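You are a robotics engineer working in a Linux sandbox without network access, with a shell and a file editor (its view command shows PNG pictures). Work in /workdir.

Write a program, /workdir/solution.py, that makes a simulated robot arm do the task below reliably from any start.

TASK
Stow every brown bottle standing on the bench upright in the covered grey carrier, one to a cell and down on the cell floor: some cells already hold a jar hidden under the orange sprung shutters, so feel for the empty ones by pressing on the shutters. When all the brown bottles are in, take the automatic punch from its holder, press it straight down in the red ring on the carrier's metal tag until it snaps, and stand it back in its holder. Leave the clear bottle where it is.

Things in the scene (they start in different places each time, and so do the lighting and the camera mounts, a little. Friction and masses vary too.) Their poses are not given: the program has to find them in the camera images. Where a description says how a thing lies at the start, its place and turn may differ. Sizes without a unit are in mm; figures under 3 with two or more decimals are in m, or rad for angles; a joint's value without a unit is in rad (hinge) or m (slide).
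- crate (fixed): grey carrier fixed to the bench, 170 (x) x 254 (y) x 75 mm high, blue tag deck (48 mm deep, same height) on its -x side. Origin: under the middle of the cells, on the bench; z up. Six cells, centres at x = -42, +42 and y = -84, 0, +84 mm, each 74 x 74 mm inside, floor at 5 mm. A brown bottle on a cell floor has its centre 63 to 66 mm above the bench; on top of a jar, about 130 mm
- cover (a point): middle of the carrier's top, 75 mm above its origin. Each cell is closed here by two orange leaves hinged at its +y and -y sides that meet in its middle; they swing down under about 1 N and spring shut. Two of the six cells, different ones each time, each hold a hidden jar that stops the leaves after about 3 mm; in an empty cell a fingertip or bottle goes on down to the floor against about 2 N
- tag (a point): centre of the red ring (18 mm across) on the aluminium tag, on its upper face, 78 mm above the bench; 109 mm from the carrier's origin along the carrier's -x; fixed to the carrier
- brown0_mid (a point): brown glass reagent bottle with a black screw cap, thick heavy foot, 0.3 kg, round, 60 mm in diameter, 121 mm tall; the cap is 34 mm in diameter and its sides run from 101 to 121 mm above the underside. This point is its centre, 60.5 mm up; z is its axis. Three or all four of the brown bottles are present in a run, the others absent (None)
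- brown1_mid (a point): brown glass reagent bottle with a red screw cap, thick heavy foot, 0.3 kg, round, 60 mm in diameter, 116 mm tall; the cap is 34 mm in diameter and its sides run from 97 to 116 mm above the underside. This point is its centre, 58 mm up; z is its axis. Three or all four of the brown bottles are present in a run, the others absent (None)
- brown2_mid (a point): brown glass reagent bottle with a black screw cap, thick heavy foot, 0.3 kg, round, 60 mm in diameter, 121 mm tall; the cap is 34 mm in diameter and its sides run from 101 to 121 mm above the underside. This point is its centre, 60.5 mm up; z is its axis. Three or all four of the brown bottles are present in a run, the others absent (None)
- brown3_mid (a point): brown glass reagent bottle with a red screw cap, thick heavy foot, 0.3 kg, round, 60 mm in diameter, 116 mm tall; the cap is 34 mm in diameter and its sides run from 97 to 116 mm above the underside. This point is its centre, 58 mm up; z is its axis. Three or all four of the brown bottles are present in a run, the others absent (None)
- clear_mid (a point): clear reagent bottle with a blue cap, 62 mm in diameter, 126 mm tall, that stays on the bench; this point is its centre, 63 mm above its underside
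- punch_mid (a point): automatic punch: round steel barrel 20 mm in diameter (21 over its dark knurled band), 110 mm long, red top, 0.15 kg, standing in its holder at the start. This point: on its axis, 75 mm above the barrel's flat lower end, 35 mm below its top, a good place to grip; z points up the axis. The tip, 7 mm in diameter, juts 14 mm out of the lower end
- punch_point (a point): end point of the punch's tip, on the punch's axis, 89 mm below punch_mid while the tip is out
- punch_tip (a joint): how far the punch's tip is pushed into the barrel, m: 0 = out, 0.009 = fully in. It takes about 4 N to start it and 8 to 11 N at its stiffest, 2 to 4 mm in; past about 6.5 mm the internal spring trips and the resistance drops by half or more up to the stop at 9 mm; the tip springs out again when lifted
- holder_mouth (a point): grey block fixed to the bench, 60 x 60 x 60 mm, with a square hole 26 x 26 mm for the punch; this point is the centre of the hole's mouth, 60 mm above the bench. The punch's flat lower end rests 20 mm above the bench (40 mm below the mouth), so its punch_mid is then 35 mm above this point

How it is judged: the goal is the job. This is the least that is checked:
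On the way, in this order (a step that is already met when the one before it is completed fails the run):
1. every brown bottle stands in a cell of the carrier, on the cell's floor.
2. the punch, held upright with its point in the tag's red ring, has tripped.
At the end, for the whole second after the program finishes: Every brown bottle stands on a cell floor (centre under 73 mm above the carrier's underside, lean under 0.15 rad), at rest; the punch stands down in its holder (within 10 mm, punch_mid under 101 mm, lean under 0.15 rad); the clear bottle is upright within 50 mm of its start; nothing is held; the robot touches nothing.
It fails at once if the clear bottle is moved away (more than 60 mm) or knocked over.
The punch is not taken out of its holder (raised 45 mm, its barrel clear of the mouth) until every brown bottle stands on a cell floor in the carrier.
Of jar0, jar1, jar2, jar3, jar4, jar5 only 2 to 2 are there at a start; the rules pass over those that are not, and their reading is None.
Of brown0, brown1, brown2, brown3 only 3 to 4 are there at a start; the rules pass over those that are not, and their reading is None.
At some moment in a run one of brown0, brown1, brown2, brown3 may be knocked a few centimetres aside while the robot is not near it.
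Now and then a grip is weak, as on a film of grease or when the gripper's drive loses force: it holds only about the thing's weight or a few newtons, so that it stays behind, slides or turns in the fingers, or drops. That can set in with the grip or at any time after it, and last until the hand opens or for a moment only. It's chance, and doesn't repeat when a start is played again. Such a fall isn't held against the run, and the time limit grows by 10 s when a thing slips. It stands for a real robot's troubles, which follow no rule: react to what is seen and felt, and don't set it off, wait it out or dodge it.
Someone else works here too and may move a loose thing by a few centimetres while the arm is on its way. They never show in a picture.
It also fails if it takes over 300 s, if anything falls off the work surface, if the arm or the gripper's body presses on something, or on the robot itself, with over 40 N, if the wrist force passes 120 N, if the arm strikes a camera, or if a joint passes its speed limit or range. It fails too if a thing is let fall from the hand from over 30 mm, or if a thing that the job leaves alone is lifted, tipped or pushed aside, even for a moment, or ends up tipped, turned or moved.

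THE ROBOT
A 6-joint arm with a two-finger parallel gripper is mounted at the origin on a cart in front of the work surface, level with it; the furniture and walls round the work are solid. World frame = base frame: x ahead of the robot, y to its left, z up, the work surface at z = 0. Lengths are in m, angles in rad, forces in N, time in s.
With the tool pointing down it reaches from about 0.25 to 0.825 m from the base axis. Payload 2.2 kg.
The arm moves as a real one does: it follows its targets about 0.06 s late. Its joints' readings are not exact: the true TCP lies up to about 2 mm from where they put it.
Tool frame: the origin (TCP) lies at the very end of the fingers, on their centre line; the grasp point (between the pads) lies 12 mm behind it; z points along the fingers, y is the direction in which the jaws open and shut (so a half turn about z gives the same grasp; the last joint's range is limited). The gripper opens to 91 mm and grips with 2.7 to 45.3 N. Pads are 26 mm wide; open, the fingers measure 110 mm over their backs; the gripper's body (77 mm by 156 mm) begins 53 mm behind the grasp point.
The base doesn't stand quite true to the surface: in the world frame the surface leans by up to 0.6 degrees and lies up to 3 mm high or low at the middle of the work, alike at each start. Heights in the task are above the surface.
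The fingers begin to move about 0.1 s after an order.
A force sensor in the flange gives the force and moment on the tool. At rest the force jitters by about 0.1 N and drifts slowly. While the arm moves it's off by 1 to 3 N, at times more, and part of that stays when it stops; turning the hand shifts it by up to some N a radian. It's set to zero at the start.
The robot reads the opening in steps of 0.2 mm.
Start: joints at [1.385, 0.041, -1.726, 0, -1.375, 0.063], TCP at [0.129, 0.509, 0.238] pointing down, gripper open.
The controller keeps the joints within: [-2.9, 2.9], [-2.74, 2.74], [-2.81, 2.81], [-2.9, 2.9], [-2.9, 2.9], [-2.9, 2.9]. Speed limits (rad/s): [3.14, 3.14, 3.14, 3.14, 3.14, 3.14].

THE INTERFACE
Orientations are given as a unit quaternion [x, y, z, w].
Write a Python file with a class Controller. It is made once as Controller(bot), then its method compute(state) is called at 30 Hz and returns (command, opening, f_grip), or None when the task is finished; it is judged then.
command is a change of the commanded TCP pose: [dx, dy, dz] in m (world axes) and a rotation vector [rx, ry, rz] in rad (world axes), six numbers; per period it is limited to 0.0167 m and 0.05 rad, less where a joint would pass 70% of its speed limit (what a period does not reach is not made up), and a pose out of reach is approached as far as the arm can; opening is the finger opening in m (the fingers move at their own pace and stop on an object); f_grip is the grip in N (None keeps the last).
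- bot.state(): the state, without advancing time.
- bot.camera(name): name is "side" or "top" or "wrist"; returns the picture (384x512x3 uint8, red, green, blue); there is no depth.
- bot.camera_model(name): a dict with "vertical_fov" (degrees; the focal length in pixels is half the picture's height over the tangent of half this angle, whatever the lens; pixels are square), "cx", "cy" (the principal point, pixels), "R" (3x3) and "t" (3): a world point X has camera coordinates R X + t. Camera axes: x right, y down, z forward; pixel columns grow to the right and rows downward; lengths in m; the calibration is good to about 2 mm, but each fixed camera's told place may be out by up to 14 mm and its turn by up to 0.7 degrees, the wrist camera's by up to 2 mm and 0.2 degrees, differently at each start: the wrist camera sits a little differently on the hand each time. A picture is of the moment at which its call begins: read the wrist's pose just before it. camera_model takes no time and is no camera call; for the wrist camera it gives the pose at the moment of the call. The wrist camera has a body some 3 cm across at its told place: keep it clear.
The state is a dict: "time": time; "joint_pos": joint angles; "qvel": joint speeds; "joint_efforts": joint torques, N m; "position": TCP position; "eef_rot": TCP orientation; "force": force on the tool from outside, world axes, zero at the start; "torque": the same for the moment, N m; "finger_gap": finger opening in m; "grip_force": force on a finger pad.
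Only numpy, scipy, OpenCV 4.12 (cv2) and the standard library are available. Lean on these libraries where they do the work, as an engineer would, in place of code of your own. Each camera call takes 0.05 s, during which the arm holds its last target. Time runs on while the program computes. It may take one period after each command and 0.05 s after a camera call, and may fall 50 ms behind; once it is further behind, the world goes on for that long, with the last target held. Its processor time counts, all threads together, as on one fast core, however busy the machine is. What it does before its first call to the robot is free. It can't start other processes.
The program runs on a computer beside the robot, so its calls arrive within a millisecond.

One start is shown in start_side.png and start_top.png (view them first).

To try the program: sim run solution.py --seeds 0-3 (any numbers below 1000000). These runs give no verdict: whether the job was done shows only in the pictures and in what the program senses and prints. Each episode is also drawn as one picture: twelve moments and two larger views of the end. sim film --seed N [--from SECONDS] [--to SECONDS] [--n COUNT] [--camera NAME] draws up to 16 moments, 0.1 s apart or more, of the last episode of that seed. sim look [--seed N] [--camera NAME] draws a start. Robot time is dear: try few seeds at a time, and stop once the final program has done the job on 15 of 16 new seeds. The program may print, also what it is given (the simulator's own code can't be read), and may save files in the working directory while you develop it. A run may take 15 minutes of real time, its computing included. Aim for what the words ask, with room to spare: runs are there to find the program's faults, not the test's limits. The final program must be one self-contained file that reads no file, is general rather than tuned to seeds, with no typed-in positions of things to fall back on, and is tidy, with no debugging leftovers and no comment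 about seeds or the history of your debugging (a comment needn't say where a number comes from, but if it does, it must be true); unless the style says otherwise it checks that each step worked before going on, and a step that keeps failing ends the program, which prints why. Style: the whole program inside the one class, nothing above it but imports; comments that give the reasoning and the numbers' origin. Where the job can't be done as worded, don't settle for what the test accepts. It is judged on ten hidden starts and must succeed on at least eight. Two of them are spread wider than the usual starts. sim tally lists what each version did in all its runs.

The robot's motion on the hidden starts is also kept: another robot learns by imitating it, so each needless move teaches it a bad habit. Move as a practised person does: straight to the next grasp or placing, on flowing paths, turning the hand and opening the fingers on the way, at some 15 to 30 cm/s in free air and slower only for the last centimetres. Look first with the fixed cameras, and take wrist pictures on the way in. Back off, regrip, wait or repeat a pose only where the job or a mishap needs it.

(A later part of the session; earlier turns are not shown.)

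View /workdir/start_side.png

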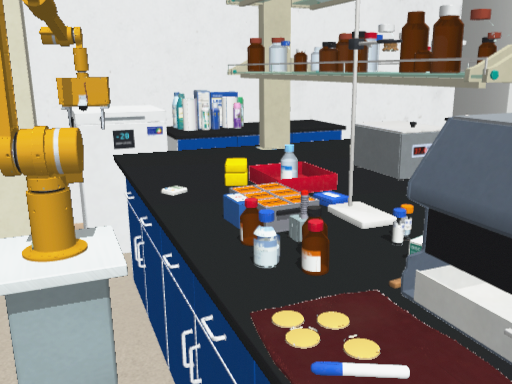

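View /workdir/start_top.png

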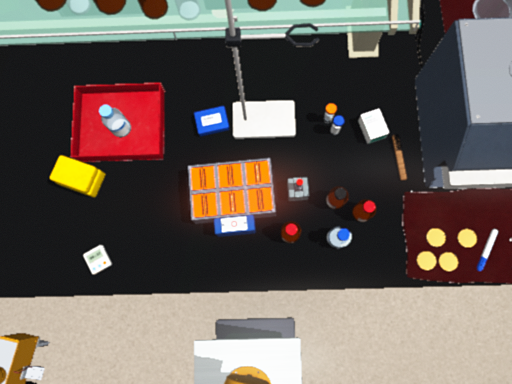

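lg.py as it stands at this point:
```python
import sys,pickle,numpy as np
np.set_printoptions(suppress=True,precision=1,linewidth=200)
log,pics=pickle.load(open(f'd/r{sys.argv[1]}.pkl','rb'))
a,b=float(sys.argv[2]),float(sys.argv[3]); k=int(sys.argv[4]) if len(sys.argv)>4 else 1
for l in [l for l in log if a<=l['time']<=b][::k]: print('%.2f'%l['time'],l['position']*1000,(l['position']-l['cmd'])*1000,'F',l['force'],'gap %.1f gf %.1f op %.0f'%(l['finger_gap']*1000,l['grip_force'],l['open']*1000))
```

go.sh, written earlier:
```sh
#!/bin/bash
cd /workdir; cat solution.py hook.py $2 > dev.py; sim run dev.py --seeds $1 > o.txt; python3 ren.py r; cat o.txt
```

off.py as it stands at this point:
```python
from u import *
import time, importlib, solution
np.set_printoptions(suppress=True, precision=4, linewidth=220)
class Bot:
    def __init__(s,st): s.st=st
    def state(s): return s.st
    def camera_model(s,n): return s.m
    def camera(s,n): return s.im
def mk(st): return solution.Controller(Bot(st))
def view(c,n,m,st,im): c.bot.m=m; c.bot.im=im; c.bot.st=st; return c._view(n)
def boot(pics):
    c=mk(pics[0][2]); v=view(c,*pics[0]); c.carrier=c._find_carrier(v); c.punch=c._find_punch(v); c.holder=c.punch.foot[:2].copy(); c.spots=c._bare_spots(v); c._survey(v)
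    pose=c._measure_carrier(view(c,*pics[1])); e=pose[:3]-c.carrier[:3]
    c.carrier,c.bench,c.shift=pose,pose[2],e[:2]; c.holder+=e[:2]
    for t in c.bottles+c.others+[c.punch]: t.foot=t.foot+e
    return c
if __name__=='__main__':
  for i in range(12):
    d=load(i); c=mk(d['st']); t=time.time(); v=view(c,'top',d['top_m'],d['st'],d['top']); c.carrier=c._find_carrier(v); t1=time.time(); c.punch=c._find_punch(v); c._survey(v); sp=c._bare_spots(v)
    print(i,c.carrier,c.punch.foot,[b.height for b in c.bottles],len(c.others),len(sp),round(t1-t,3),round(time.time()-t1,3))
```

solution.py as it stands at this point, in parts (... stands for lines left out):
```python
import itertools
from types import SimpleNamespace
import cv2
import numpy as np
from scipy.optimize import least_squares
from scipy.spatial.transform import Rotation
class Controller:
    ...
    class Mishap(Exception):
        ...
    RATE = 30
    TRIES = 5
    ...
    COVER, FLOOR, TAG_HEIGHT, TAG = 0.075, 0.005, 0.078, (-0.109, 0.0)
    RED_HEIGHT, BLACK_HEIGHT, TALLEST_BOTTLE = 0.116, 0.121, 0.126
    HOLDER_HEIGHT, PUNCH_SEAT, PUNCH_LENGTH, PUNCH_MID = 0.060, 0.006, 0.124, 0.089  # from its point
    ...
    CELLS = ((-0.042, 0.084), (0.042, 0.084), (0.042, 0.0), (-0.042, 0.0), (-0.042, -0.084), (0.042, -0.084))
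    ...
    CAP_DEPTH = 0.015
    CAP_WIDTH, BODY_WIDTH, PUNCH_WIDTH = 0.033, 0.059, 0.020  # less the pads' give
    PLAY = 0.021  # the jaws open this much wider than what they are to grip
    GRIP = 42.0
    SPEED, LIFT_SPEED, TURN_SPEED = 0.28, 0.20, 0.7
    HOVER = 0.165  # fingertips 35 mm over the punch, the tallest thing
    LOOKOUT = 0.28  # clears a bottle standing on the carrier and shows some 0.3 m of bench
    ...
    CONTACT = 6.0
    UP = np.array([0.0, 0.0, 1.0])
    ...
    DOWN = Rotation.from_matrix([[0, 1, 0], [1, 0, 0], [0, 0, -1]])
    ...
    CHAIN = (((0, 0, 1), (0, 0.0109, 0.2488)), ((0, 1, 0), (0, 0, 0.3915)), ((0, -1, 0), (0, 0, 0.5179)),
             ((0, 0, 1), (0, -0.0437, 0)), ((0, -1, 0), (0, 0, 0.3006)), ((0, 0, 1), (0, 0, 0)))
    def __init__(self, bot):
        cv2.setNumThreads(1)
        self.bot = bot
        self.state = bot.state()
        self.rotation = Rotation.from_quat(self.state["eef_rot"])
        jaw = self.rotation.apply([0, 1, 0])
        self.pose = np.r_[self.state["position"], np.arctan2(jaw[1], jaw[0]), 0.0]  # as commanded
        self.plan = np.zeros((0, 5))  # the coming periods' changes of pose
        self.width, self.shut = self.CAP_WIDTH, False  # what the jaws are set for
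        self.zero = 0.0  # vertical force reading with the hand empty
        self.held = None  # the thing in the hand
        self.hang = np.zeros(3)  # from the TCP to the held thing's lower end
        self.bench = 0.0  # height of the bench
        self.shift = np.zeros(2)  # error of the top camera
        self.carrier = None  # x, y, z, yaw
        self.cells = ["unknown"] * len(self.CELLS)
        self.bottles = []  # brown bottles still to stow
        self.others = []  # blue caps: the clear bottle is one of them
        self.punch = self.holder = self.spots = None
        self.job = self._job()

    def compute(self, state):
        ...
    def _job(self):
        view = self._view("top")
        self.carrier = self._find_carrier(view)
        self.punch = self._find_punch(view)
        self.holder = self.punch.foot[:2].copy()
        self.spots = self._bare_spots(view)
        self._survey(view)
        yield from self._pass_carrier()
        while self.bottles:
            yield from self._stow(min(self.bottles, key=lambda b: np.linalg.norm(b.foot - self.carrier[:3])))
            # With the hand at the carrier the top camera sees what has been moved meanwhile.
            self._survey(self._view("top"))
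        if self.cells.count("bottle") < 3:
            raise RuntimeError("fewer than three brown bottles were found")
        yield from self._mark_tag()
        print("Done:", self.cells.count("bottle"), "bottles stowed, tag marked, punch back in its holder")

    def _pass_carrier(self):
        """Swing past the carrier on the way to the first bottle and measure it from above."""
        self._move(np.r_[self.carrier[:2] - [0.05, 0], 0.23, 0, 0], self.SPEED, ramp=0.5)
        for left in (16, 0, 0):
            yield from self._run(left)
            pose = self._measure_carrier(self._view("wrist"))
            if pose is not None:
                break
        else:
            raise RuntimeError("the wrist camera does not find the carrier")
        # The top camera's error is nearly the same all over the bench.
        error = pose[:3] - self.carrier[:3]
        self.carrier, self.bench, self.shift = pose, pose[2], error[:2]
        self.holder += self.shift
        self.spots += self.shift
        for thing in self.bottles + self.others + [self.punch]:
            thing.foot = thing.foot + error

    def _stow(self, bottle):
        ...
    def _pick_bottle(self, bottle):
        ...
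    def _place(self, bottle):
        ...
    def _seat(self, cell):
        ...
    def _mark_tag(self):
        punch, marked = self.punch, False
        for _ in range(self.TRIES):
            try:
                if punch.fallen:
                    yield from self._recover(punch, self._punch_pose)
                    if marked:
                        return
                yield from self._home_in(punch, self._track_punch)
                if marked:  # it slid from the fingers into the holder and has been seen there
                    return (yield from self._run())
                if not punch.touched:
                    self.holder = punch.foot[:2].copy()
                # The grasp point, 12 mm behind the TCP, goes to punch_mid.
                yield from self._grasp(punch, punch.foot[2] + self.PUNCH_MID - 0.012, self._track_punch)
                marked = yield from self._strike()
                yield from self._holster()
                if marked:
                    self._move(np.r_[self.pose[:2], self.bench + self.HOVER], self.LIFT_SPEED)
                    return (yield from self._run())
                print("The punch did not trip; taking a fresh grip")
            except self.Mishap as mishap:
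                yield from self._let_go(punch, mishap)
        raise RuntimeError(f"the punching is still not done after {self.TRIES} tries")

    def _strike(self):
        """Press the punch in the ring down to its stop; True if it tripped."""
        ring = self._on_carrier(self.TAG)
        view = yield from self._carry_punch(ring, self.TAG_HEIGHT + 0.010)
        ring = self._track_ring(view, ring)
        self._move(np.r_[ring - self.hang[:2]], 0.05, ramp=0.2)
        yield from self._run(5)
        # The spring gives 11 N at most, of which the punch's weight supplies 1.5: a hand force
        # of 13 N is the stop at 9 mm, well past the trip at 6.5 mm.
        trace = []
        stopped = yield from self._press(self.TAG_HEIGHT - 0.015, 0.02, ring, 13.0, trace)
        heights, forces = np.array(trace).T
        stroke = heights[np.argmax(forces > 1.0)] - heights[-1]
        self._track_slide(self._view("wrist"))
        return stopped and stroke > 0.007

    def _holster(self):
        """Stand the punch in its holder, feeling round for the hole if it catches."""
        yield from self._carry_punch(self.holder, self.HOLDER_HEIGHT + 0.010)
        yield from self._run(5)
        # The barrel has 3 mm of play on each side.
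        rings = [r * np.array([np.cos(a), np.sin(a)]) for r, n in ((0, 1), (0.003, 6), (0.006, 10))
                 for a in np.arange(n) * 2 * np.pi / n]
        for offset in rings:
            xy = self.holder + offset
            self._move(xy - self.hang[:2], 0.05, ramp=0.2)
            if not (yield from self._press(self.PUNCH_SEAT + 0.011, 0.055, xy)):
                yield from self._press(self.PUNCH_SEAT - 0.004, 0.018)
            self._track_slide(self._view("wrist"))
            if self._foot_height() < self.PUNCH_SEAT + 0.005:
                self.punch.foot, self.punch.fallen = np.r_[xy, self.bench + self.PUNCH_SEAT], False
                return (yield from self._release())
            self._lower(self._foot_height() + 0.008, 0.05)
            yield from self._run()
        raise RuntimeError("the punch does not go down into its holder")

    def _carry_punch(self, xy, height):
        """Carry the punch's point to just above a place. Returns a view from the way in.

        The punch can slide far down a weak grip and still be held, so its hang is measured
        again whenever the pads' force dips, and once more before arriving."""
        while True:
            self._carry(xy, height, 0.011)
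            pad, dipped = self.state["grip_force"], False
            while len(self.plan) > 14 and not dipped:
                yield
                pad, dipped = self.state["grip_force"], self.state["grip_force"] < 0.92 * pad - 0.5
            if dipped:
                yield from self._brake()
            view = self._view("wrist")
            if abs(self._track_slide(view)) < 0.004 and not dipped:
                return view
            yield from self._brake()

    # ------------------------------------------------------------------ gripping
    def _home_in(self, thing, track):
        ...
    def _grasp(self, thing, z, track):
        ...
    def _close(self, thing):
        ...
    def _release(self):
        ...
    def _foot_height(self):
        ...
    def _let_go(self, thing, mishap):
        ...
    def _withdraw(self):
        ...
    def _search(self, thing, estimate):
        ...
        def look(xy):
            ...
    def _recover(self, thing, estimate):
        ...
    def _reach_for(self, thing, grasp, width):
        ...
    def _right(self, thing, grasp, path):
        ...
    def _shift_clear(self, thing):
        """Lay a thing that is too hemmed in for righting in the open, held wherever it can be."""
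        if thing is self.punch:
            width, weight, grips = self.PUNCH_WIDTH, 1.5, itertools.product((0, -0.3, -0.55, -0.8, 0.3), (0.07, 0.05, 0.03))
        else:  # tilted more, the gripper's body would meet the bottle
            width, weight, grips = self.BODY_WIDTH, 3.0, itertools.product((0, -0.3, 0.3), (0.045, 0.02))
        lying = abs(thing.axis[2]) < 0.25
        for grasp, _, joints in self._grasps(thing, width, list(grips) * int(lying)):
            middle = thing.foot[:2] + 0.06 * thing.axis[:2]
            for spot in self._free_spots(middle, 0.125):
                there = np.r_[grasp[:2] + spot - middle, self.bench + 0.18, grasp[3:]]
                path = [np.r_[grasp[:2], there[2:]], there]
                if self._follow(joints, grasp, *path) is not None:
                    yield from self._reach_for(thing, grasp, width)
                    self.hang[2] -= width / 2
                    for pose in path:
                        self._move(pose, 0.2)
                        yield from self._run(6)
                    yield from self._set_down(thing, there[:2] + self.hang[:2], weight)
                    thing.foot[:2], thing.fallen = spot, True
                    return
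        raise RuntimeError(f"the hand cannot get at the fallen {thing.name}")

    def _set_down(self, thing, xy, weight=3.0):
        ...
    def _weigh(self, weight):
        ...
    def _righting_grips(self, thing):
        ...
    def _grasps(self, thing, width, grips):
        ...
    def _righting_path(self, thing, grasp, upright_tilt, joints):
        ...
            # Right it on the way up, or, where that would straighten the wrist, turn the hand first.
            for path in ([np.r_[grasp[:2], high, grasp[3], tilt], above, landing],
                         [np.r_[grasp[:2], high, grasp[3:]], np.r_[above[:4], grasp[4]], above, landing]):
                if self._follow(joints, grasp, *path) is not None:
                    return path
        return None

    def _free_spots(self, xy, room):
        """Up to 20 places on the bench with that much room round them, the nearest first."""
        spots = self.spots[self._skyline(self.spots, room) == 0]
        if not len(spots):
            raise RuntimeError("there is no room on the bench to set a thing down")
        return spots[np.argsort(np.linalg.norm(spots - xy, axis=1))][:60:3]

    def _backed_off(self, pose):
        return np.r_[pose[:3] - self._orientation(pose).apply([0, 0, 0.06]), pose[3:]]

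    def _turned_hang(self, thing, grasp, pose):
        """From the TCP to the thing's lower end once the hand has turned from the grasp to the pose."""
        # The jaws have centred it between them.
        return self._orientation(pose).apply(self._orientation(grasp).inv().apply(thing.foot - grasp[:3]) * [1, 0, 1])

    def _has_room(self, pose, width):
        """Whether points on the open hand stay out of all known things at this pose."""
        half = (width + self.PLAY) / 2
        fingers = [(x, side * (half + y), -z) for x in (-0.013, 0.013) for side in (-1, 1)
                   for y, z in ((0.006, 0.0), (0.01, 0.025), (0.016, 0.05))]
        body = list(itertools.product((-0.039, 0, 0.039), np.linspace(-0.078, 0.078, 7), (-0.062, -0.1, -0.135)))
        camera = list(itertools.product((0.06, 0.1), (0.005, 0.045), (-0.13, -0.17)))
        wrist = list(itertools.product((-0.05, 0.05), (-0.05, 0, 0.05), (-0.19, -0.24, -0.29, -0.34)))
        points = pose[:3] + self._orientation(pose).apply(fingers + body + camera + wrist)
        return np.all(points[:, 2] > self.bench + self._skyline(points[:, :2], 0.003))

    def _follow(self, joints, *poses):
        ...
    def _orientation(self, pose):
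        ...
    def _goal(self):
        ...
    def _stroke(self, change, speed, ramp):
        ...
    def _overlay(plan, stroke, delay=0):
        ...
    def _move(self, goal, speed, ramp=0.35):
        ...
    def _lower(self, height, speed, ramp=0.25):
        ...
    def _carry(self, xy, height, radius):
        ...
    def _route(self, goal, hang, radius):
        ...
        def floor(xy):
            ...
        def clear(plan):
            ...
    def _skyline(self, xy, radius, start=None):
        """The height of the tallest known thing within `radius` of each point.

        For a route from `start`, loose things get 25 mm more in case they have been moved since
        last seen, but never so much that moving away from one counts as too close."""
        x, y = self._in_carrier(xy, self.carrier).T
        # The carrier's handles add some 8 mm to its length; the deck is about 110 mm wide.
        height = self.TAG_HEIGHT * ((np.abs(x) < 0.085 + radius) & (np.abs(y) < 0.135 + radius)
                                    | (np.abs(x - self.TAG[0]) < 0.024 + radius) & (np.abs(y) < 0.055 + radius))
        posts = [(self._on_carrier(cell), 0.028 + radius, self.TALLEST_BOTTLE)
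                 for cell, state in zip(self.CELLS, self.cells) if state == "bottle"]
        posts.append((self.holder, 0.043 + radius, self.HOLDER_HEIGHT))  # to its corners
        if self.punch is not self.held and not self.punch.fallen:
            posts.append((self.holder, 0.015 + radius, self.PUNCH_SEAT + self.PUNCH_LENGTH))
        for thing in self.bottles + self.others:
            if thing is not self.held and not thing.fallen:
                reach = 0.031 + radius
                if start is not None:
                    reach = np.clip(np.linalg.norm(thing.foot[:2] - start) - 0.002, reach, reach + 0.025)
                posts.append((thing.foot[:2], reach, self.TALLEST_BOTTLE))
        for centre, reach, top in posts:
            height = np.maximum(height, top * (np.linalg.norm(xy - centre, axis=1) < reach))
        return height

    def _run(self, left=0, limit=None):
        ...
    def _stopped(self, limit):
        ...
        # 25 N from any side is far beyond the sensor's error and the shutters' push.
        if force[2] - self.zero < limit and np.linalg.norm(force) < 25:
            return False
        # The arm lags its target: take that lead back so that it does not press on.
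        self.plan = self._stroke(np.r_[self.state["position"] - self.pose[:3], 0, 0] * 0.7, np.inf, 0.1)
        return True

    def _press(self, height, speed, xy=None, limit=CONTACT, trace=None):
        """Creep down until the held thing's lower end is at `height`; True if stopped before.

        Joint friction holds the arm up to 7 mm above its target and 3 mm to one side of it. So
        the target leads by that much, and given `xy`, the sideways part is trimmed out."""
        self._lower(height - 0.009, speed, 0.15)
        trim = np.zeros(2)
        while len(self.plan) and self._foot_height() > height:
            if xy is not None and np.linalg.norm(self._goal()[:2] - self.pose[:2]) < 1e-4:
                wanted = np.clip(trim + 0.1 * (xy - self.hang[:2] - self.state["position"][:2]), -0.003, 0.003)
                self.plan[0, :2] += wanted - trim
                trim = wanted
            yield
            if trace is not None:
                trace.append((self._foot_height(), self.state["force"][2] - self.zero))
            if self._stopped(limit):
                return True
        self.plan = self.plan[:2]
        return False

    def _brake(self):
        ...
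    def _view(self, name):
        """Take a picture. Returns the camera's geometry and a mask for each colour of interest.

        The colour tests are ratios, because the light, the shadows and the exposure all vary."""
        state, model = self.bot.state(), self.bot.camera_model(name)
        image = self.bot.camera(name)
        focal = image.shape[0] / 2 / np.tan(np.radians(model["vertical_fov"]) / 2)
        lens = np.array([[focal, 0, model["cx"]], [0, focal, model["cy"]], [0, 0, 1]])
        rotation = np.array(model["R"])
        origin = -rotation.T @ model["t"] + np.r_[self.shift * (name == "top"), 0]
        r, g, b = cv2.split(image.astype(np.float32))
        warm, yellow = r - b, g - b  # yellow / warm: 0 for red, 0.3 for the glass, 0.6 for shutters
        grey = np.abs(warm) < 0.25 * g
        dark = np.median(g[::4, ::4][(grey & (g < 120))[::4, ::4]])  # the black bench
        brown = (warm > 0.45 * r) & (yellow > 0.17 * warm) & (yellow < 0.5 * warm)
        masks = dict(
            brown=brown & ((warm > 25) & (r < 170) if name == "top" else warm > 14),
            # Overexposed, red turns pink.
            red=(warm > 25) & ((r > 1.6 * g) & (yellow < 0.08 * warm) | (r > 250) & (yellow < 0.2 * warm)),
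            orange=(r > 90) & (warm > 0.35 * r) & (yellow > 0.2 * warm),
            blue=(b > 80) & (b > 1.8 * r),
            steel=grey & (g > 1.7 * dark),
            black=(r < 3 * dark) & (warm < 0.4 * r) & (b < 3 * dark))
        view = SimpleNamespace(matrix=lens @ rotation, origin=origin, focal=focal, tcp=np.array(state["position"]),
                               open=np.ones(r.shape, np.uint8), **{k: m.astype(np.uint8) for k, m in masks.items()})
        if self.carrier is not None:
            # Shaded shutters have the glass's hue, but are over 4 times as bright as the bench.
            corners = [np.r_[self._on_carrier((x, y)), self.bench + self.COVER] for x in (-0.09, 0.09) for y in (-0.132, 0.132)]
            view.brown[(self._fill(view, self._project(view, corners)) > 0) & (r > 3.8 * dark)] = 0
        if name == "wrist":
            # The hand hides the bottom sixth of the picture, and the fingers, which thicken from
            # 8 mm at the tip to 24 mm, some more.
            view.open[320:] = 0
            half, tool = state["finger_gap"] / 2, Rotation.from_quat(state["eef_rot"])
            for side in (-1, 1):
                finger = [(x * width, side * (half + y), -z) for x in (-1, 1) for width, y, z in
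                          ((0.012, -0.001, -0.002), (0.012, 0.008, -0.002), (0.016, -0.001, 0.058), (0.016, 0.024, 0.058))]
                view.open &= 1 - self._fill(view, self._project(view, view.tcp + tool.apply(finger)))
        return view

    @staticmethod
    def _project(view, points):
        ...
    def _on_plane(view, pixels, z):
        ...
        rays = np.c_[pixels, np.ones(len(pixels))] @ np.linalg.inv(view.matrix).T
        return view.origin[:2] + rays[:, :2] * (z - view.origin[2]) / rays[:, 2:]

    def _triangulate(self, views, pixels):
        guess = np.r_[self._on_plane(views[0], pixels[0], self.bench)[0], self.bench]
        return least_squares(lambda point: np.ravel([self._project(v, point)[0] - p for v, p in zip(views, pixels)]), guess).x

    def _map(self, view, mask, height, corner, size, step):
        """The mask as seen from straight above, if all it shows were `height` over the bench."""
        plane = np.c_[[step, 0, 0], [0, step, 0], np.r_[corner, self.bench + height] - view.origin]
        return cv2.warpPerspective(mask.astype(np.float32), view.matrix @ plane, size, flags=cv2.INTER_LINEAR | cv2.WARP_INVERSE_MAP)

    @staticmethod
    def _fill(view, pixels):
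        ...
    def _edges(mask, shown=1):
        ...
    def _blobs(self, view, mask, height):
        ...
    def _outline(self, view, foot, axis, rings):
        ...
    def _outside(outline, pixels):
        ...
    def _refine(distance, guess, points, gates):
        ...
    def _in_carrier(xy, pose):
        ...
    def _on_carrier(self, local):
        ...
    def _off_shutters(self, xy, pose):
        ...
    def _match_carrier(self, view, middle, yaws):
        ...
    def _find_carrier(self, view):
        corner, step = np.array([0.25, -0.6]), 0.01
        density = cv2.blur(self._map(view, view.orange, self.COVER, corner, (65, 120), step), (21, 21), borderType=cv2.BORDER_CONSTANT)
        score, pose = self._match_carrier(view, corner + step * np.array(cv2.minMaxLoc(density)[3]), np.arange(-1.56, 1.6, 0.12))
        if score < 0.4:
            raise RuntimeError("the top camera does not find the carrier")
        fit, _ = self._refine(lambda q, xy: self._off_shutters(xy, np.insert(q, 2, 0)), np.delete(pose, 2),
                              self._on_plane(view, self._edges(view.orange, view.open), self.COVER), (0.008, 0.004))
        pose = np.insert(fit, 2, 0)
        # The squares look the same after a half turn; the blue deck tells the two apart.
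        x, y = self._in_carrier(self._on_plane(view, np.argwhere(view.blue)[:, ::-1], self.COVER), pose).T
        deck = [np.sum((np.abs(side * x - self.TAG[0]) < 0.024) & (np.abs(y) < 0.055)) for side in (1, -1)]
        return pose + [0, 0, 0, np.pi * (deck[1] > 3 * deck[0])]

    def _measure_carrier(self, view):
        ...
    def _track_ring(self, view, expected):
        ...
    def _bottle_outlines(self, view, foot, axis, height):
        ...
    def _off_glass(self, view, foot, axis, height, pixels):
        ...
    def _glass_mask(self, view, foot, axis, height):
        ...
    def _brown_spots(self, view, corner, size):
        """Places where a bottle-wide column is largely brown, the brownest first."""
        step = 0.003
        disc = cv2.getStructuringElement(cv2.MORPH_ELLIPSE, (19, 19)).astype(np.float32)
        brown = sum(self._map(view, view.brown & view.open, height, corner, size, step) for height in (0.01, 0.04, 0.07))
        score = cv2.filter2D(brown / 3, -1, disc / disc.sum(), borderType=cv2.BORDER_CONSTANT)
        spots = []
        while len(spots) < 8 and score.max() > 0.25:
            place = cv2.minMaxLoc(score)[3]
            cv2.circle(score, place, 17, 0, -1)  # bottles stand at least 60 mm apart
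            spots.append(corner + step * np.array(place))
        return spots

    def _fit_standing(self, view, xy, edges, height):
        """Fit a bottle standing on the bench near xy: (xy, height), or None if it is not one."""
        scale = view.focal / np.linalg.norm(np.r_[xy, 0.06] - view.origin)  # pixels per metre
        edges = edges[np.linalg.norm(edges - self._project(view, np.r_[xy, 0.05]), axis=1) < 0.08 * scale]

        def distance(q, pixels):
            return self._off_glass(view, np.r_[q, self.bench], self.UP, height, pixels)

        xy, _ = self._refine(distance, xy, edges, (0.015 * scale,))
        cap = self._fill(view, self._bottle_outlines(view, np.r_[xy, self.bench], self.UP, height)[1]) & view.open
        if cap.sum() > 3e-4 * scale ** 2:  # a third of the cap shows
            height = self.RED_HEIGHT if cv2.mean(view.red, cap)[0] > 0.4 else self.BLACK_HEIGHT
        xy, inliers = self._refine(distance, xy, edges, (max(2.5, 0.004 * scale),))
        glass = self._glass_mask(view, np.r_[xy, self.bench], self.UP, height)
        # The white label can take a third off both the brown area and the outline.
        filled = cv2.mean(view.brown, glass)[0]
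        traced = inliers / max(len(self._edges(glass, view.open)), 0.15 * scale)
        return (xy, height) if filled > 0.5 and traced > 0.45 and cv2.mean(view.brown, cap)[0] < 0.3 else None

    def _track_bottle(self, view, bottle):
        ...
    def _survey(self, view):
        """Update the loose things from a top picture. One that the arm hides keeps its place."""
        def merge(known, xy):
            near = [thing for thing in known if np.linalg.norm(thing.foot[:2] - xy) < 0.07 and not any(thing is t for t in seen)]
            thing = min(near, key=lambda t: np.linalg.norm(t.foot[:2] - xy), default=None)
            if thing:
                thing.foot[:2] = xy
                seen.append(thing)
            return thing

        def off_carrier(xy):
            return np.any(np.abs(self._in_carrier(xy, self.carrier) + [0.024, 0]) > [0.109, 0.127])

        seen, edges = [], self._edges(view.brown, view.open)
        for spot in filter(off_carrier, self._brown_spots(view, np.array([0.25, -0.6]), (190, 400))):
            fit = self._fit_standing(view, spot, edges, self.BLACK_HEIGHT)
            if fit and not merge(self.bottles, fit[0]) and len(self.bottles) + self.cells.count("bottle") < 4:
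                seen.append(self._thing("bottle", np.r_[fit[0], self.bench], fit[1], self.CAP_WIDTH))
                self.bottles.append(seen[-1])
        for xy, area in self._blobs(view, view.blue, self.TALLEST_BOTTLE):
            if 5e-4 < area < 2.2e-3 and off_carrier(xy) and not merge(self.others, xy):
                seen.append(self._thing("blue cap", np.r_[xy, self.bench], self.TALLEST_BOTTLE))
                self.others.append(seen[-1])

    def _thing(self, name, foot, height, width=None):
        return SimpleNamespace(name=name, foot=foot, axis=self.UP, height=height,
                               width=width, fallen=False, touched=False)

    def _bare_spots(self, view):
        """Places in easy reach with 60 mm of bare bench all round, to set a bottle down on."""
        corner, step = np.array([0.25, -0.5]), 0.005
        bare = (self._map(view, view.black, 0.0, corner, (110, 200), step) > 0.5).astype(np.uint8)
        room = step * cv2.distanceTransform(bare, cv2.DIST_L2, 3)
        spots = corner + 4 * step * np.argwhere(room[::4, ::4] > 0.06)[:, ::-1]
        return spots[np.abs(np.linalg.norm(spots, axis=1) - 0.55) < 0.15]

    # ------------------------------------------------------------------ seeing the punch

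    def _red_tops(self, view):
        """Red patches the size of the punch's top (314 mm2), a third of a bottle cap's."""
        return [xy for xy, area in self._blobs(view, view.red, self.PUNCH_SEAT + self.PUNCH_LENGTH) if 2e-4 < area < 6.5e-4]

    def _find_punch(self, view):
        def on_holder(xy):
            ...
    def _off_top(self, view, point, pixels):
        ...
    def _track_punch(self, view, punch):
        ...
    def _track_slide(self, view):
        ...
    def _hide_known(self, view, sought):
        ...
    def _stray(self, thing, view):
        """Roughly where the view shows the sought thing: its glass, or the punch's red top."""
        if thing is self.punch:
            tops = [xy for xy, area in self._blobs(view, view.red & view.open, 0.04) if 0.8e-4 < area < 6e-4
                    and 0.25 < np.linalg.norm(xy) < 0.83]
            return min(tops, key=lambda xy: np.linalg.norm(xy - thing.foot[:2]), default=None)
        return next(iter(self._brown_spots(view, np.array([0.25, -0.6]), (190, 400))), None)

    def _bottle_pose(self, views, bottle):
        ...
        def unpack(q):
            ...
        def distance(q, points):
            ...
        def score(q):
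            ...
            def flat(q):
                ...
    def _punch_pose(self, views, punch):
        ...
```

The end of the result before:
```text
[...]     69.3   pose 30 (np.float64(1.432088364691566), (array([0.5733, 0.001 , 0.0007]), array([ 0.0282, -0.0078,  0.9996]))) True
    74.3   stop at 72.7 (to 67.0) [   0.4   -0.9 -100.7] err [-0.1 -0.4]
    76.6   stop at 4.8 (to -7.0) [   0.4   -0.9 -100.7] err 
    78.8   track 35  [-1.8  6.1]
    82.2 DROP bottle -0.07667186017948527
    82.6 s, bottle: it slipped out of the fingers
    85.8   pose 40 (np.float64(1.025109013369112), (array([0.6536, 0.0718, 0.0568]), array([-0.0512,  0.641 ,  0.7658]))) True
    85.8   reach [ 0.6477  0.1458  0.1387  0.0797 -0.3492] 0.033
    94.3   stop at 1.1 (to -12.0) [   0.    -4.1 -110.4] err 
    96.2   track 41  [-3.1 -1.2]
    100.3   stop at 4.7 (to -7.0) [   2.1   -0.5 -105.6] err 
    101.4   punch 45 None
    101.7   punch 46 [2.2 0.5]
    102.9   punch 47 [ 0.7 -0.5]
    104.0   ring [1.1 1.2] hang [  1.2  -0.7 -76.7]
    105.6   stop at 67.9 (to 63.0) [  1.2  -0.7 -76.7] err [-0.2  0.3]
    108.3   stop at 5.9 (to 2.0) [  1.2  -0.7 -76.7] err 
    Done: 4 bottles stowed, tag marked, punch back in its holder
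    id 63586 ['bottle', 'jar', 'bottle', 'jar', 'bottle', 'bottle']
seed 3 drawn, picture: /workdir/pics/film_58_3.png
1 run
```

```bash
cd /workdir; python3 - <<'E'
s=open('solution.py').read()
def rep(a,b,n=1):
    global s
    assert s.count(a)>=1,a
    s=s.replace(a,b)
def between(a,b,new):
    global s
    i=s.index(a); j=s.index(b,i); s=s[:i]+new+s[j:]
rep("        self.punch = self.holder = self.spots = None\n","        self.punch = self.holder = None\n        self.bare = False  # map of where the bench has been seen bare\n")
rep("        self.spots = self._bare_spots(view)\n","")
rep("        self.spots += self.shift\n","")
between("    def _bare_spots(","    # ------------------------------------------------------------------ seeing the punch","")
rep("""        seen, edges = [], self._edges(view.brown, view.open)
        for spot in filter(off_carrier, self._brown_spots(view, np.array([0.25, -0.6]), (190, 400))):
""","""        self.bare |= self._map(view, view.black, 0.0, self.MAP_CORNER, self.MAP_SIZE) > 0.5
        seen, edges = [], self._edges(view.brown, view.open)
        for spot in filter(off_carrier, self._brown_spots(view, self.MAP_CORNER, self.MAP_SIZE)):
""")
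rep("self._brown_spots(view, np.array([0.25, -0.6]), (190, 400))","self._brown_spots(view, self.MAP_CORNER, self.MAP_SIZE)")
rep("""    UP = np""","""    # Maps of the bench cover the arm's reach, 0.25 to 0.82 m ahead and 0.6 m to each side.
    MAP_CORNER, MAP_SIZE, MAP_STEP = np.array([0.25, -0.6]), (190, 400), 0.003
    UP = np""")
rep("corner, size, step):","corner, size, step=MAP_STEP):")
rep("""        step = 0.003
        disc =""","""        disc =""")
rep("height, corner, size, step) for height in (0.01, 0.04, 0.07))","height, corner, size) for height in (0.01, 0.04, 0.07))")
rep("spots.append(corner + step * np.array(place))","spots.append(corner + self.MAP_STEP * np.array(place))")
rep("""        corner, step = np.array([0.25, -0.6]), 0.01
""","""        corner, step = self.MAP_CORNER, 0.01
""")
between("    def _free_spots(","    def _backed_off(",'''    def _free_spots(self, xy, room):
        """Up to 20 bare places in easy reach, the nearest first, with `room` to the known things."""
        bare = self.MAP_STEP * cv2.distanceTransform(self.bare.astype(np.uint8), cv2.DIST_L2, 3) > 0.065
        spots = self.MAP_CORNER + 7 * self.MAP_STEP * np.argwhere(bare[::7, ::7])[:, ::-1]
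        spots = spots[(np.abs(np.linalg.norm(spots, axis=1) - 0.55) < 0.15) & (self._skyline(spots, room) == 0)]
        if not len(spots):
            raise RuntimeError("there is no room on the bench to set a thing down")
        return spots[np.argsort(np.linalg.norm(spots - xy, axis=1))][:60:3]

''')
rep("self._free_spots(middle, 0.125)","self._free_spots(middle, 0.11)")
open('solution.py','w').write(s)
d=open('drop3.py').read(); open('drop3.py','w').write(d[:d.index("    def _job")])
E
sed -i 's/ c.spots=c._bare_spots(v);//; s/; sp=c._bare_spots(v)/; sp=c._free_spots(np.zeros(2),.11)/; s/c.punch=c._find_punch(v); c._survey/c.punch=c._find_punch(v); c.holder=c.punch.foot[:2].copy(); c._survey/' off.py; ./go.sh 0-2 drop3.py | cut -c1-220 | grep -v -e track -e 'to -7.0' -e 'to 67'
```

```text
seed 0: ran (88.8 s, 0.92 s of it while the program computed)
  peaks (forces smoothed over 0.04 s; joint_speed as a share of its limit): {'wrist_N': 14.26, 'joint_speed': 0.28}; upsets: ['brown0 knocked at 52.8 s']
  printed:
    32.5   punch 18 None
    32.8   punch 19 [4.9 1.9]
    34.0   punch 20 [ 1.4 -0.3]
    35.0 DROP punch 0.09607074949618395 0.24598896185226685
    35.4 s, punch: it slipped out of the fingers
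    38.8   ppose 24 (array([0.5396, 0.0646, 0.0956]), array([ 0.539 ,  0.8395, -0.0691]))
    38.8   reach [ 0.5722  0.1266  0.0832 -0.5708  0.    ] 0.02
    46.3   stop at 11.6 (to -12.0) [-33.  -62.4   2. ] err 
    51.2   ppose 27 (array([0.3809, 0.1093, 0.0092]), array([0.5403, 0.8415, 0.    ]))
    51.2   reach [ 0.4368  0.1964  0.0109 -0.5708 -0.7854] 0.02
    55.0 s, punch: the fingers ran into something
    61.0   ppose 30 (array([0.3808, 0.1094, 0.0092]), array([0.5403, 0.8415, 0.    ]))
    61.0   reach [ 0.4368  0.1965  0.0109 -0.5708 -0.7854] 0.02
    64.8 s, punch: the fingers ran into something
    70.7   ppose 33 (array([0.3809, 0.1093, 0.0092]), array([0.5403, 0.8415, 0.    ]))
    70.7   reach [ 0.4368  0.1964  0.0109 -0.5708 -0.7854] 0.02
    74.5 s, punch: the fingers ran into something
    80.5   ppose 36 (array([0.3809, 0.1092, 0.0092]), array([0.5403, 0.8415, 0.    ]))
    80.5   reach [ 0.4368  0.1964  0.0109 -0.5708 -0.7854] 0.02
    84.3 s, punch: the fingers ran into something
    Stopped: the punching is still not done after 5 tries
    id 12001 ['bottle', 'bottle', 'bottle', 'jar', 'bottle', 'unknown']
seed 1: ran (79.23 s, 0.22 s of it while the program computed)
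  peaks (forces smoothed over 0.04 s; joint_speed as a share of its limit): {'wrist_N': 27.33, 'joint_speed': 0.36}; upsets: ['brown2 knocked at 44.2 s']
  printed:
    36.1   punch 18 None
    36.4   punch 19 [1.5 2.1]
    37.6   punch 20 [-0.9 -0.3]
    38.7 DROP punch 0.13472160982294004 0.34323321865260437
    39.2 s, punch: it slipped out of the fingers
    42.7   ppose 24 (array([0.4078, 0.0619, 0.0095]), array([-0.1288,  0.9917,  0.    ]))
    42.7   reach [0.4035 0.0951 0.0058 0.1292 0.3   ] 0.02
    50.3   stop at 0.2 (to -12.0) [  4.5 -33.7  -6.7] err 
    54.9   ppose 27 (array([ 0.5488, -0.0277,  0.0095]), array([-0.109,  0.994,  0.   ]))
    54.9   reach [ 0.5395  0.0571  0.006   0.1092 -0.3142] 0.02
    63.5   slide -2
    65.2   stop at 5.5 (to 2.0) [  0.   -3.5 -87.3] err 
    68.8   punch 30 [ 1.7 -2.7]
    69.1   punch 31 [-0.5 -0.3]
    70.4   punch 32 [-0.9 -0.5]
    72.0   ring [1.1 1.3] hang [ -0.4  -0.9 -76.8]
    73.7   stop at 67.8 (to 63.0) [ -0.4  -0.9 -76.8] err [ 0.2 -0.3]
    76.9   stop at 5.9 (to 2.0) [ -0.4  -0.9 -76.8] err 
    Done: 4 bottles stowed, tag marked, punch back in its holder
    id 64410 ['jar', 'bottle', 'bottle', 'bottle', 'bottle', 'unknown']
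seed 2: ran (90.57 s)
  peaks (forces smoothed over 0.04 s; joint_speed as a share of its limit): {'wrist_N': 18.46, 'joint_speed': 0.32}; upsets: ['brown0 was moved 19 mm at 3.9 s', 'brown3 knocked at 58.8 s']
  printed:
    35.9   punch 18 [2.2 5.2]
    36.2   punch 19 [ 0.6 -0. ]
    37.4   punch 20 [1.4 0.9]
    38.9 DROP punch 0.24379100800126477 0.38633763055397025
    39.4 s, punch: it slipped out of the fingers
    42.7   ppose 24 (array([0.3284, 0.0108, 0.01  ]), array([0.5735, 0.8192, 0.    ]))
    42.7   reach [ 0.3571  0.0517  0.0025 -0.6108  0.    ] 0.02
    51.8   stop at 0.7 (to -12.0) [-28.5 -41.2  -2.8] err 
    56.8   ppose 27 (array([ 0.5738, -0.271 ,  0.01  ]), array([0.5735, 0.8192, 0.    ]))
    56.8   reach [ 0.6228 -0.2011  0.0065 -3.7524  0.3142] 0.02
    71.7   stop at 8.4 (to 2.0) [ -2.5  -2.5 -85.3] err 
    79.4   punch 30 [ 1.3 -2.1]
    79.7   punch 31 [ 0. -0.]
    80.9   punch 32 [ 1.4 -0.3]
    82.2   slide -5
    83.3   ring [0.5 2.2] hang [  2.   -1.2 -81.7]
    85.0   stop at 67.7 (to 63.0) [  2.   -1.2 -81.7] err [-0.1 -0. ]
    88.3   stop at 6.1 (to 2.0) [  2.   -1.2 -81.7] err 
    Done: 4 bottles stowed, tag marked, punch back in its holder
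    id 65407 ['bottle', 'bottle', 'bottle', 'jar', 'jar', 'bottle']
seed 0 drawn, picture: /workdir/pics/film_61_0.png
seed 1 drawn, picture: /workdir/pics/film_61_1.png
seed 2 drawn, picture: /workdir/pics/film_61_2.png
3 run
```

```bash
cd /workdir; python3 lg.py 0 54.5 55.05; sim film --seed 0 --from 54.4 --to 55.1 --n 4 --camera top
```

```text
54.52 [458.9 231.7  51.7] [0.5 1.7 0.9] F [ 0.4 -1.2 -3.6] gap 41.1 gf 0.0 op 41
54.55 [458.4 231.2  50.7] [0.6 2.2 1. ] F [ 0.6 -2.  -3.5] gap 41.1 gf 0.0 op 41
54.58 [457.5 230.5  49.2] [0.5 2.6 0.9] F [ 0.8 -1.7 -3.4] gap 41.1 gf 0.0 op 41
54.62 [456.5 229.7  47.5] [0.2 2.9 0.6] F [ 1.1 -2.4 -3.6] gap 41.1 gf 0.0 op 41
54.65 [455.3 228.7  45.7] [-0.2  3.1  0.2] F [ 0.  -2.4 -4. ] gap 41.1 gf 0.0 op 41
54.68 [454.1 227.7  44.2] [-0.6  3.3  0.1] F [ 0.5 -1.6 -3.8] gap 41.1 gf 0.0 op 41
54.72 [453.1 226.7  42.8] [-0.9  3.5  0.1] F [-0.2 -1.3 -3.6] gap 41.1 gf 0.0 op 41
54.75 [452.2 225.6  41.6] [-1.1  3.6  0.3] F [-0.3 -1.5 -3.9] gap 41.1 gf 0.0 op 41
54.78 [451.4 224.5  40.4] [-1.1  3.7  0.6] F [ 0.4 -1.6 -3.5] gap 41.1 gf 0.0 op 41
54.82 [450.7 223.3  39.3] [-1.   3.7  0.8] F [ 0.5 -2.  -3.6] gap 41.1 gf 0.0 op 41
54.85 [450.1 222.1  38.1] [-0.8  3.7  1.1] F [ 0.3 -2.4 -3.9] gap 41.1 gf 0.0 op 41
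54.88 [449.4 220.8  36.9] [-0.7  3.6  1.3] F [ 0.3 -2.1 -3.7] gap 41.1 gf 0.0 op 41
54.92 [448.8 219.6  35.7] [-0.6  3.6  1.5] F [ 0.1 -1.8 -4. ] gap 41.1 gf 0.0 op 41
54.95 [448.3 218.2  34.5] [-0.4  3.4  1.8] F [-0.3 -1.7 -4.1] gap 41.1 gf 0.0 op 41
54.98 [447.8 216.7  33.3] [-0.   3.1  2. ] F [ 0.2 -1.8 -4.1] gap 41.1 gf 0.0 op 41
55.02 [447.3 215.3  32.1] [0.2 2.9 2.1] F [-0.  -2.2 -4.5] gap 41.1 gf 0.0 op 41
55.05 [446.9 214.   31. ] [0.5 2.7 2.5] F [-0.   1.8  6.5] gap 41.1 gf 0.0 op 41
picture: /workdir/pics/part_2_0.png
```

```bash
cd /workdir; python3 - <<'E'
s=open('solution.py').read()
def rep(a,b,n=1):
    global s
    assert s.count(a)>=1,a
    s=s.replace(a,b)
def between(a,b,new):
    global s
    i=s.index(a); j=s.index(b,i); s=s[:i]+new+s[j:]
rep("the deck is about 110 mm wide.","in pictures the deck is 125 mm wide.")
rep("(np.abs(y) < 0.055 + radius))","(np.abs(y) < 0.063 + radius))")
rep("""        points = pose[:3] + self._orientation(pose).apply(fingers + body + camera + wrist)
        return np.all(points[:, 2] > self.bench + self._skyline(points[:, :2], 0.003))
""","""        # The wider margin makes up for the wider spacing of the points.
        for part, margin in ((fingers, 0.003), (body + camera + wrist, 0.012)):
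            points = pose[:3] + self._orientation(pose).apply(part)
            if np.any(points[:, 2] < self.bench + self._skyline(points[:, :2], margin)):
                return False
        return True
""")
rep("(-0.062, -0.1, -0.135)","(-0.062, -0.085, -0.11, -0.135)")
between("        # The spring gives 11 N","    def _holster(",'''        # The spring gives 11 N at most, so 15 N is the stop at 9 mm. The barrel's depth, with any
        # slide in the fingers taken off, confirms that it went past the trip at 6.5 mm.
        stopped = yield from self._press(self.TAG_HEIGHT - 0.015, 0.02, ring, 15.0)
        self._track_slide(self._view("wrist"))
        return stopped and self._foot_height() < self.TAG_HEIGHT - 0.0065

''')
rep(", limit=CONTACT, trace=None):",", limit=CONTACT):")
rep("""            if trace is not None:
                trace.append((self._foot_height(), self.state["force"][2] - self.zero))
""","")
rep("""                    if marked:
                        return
""","""                    if marked:
                        return (yield from self._run())
""")
rep("""        while True:
            self._carry(xy, height, 0.011)""","""        for _ in range(2 * self.TRIES):
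            self._carry(xy, height, 0.011)""")
rep("""                return view
            yield from self._brake()
""","""                return view
            yield from self._brake()
        raise RuntimeError("the punch keeps sliding in the fingers")
""")
rep("""        return (xy, height) if filled""","""        self.dbg = (filled, traced, cv2.mean(view.brown, cap)[0], cv2.mean(view.open, self._fill(view, self._bottle_outlines(view, np.r_[xy, self.bench], self.UP, height)[0]))[0])
        return (xy, height) if filled""")
open('solution.py','w').write(s)
E
cat > t5.py <<'E'
from off import *
import glob
R={'top':[],'wrist':[]}
for f in [f'd/r{i}.pkl' for i in range(10)]+[f'd/drop{i}.pkl' for i in (1,2,3)]:
    log,pics=pickle.load(open(f,'rb')); c=boot(pics)
    for k,p in enumerate(pics):
        if p[0]=='side' or abs(p[2]['eef_rot'][2])>.03: continue
        v=view(c,*p); e=c._edges(v.brown,v.open)
        if p[0]=='top': sp=c._brown_spots(v,c.MAP_CORNER,c.MAP_SIZE)
        elif p[2]['position'][2]<.2 and p[2]['grip_force']<1: sp=[q for q in c._brown_spots(v,v.tcp[:2]-.09,(60,60))]
        else: continue
        for q in sp:
            if np.all(np.abs(c._in_carrier(q,c.carrier)+[.024,0])<[.109,.127]): continue
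            r=c._fit_standing(v,q,e,.121); R[p[0]].append((*c.dbg,f,k,q.round(2),r is not None))
for i in (10,11):
    d=load(i); c=mk(d['st']); v=view(c,'top',d['top_m'],d['st'],d['top'])
    for q in c._brown_spots(v,c.MAP_CORNER,c.MAP_SIZE):
        r=c._fit_standing(v,q,c._edges(v.brown,v.open),.121); R['top'].append((*c.dbg,i,0,q.round(2),r is not None))
for n,r in R.items():
    print(n,len(r))
    for x in sorted(r,key=lambda x:min(x[0],x[1]))[:22]: print('  ',np.round(x[:4],2),*x[4:])
    print('  maxcap',sorted([round(x[2],2) for x in r])[-8:])
E
python3 t5.py
```

```text
top 157
   [0.11 0.24 0.22 1.  ] d/r7.pkl 7 [ 0.73 -0.49] False
   [0.11 0.3  0.22 1.  ] d/drop1.pkl 14 [ 0.72 -0.48] False
   [0.12 0.27 0.18 1.  ] d/r1.pkl 17 [ 0.72 -0.48] False
   [0.12 0.3  0.19 1.  ] d/r5.pkl 13 [ 0.72 -0.48] False
   [0.13 0.29 0.15 1.  ] d/r5.pkl 0 [ 0.72 -0.48] False
   [0.13 0.31 0.22 1.  ] d/r0.pkl 0 [ 0.72 -0.49] False
   [0.13 0.32 0.25 1.  ] d/r0.pkl 9 [ 0.72 -0.49] False
   [0.49 0.14 0.09 1.  ] d/drop2.pkl 14 [ 0.56 -0.13] False
   [0.15 0.29 0.12 1.  ] 11 0 [ 0.71 -0.48] False
   [0.17 0.3  0.15 1.  ] d/r5.pkl 5 [ 0.72 -0.48] False
   [0.17 0.23 0.11 1.  ] d/r0.pkl 13 [ 0.72 -0.49] False
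   [0.17 0.26 0.12 1.  ] d/r3.pkl 24 [ 0.73 -0.49] False
   [0.17 0.26 0.17 1.  ] d/r5.pkl 17 [ 0.72 -0.48] False
   [0.18 0.25 0.09 1.  ] d/r3.pkl 0 [ 0.73 -0.49] False
   [0.18 0.25 0.09 1.  ] d/drop3.pkl 0 [ 0.73 -0.49] False
   [0.18 0.28 0.11 1.  ] d/r8.pkl 7 [ 0.73 -0.49] False
   [0.18 0.22 0.11 1.  ] d/r0.pkl 5 [ 0.72 -0.49] False
   [0.18 0.22 0.1  1.  ] d/r0.pkl 17 [ 0.73 -0.49] False
   [0.18 0.28 0.12 1.  ] d/r8.pkl 0 [ 0.73 -0.49] False
   [0.18 0.28 0.12 1.  ] d/r8.pkl 4 [ 0.73 -0.49] False
   [0.19 0.29 0.11 1.  ] d/r8.pkl 10 [ 0.73 -0.49] False
   [0.19 0.21 0.06 1.  ] d/r3.pkl 34 [ 0.73 -0.49] False
  maxcap [0.25, 0.46, 0.95, 0.96, 0.99, 0.99, 1.0, 1.0]
wrist 106
   [0.36 0.06 0.82 0.71] d/r6.pkl 3 [ 0.58 -0.16] False
   [0.29 0.07 0.68 0.73] d/r3.pkl 2 [ 0.67 -0.15] False
   [0.17 0.07 0.6  0.83] d/r2.pkl 2 [ 0.55 -0.12] False
   [0.24 0.08 0.71 0.72] d/r5.pkl 2 [0.68 0.  ] False
   [0.34 0.09 0.71 0.65] d/r1.pkl 2 [ 0.59 -0.11] False
   [0.33 0.11 0.42 0.97] d/r1.pkl 14 [ 0.57 -0.36] False
   [0.25 0.14 0.82 0.98] d/r4.pkl 3 [ 0.51 -0.16] False
   [0.57 0.21 0.27 0.6 ] d/r2.pkl 6 [ 0.61 -0.2 ] False
   [0.65 0.22 1.   0.92] d/drop2.pkl 6 [ 0.61 -0.28] False
   [0.73 0.42 0.   0.78] d/r5.pkl 14 [ 0.62 -0.32] False
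   [0.64 0.46 0.01 0.77] d/drop2.pkl 5 [ 0.62 -0.21] True
   [0.68 0.54 0.01 0.85] d/drop2.pkl 2 [ 0.56 -0.13] True
   [0.74 0.56 0.01 0.71] d/drop1.pkl 11 [ 0.58 -0.37] True
   [0.73 0.6  0.1  0.98] d/r2.pkl 7 [ 0.63 -0.21] True
   [0.87 0.62 0.02 0.7 ] d/drop3.pkl 2 [ 0.67 -0.16] True
   [0.82 0.62 0.02 0.7 ] d/r6.pkl 2 [ 0.55 -0.09] True
   [0.71 0.64 0.   0.74] d/r1.pkl 6 [ 0.53 -0.22] True
   [0.65 0.66 0.02 0.97] d/r9.pkl 5 [ 0.39 -0.25] True
   [0.66 0.81 0.   0.83] d/r0.pkl 2 [ 0.48 -0.12] True
   [0.94 0.67 0.   0.37] d/r0.pkl 11 [ 0.6  -0.34] True
   [0.99 0.7  0.18 0.58] d/r4.pkl 3 [ 0.5  -0.21] True
   [0.7  0.71 0.01 1.  ] d/r9.pkl 2 [ 0.53 -0.15] True
  maxcap [0.42, 0.6, 0.68, 0.71, 0.71, 0.82, 0.82, 1.0]
```

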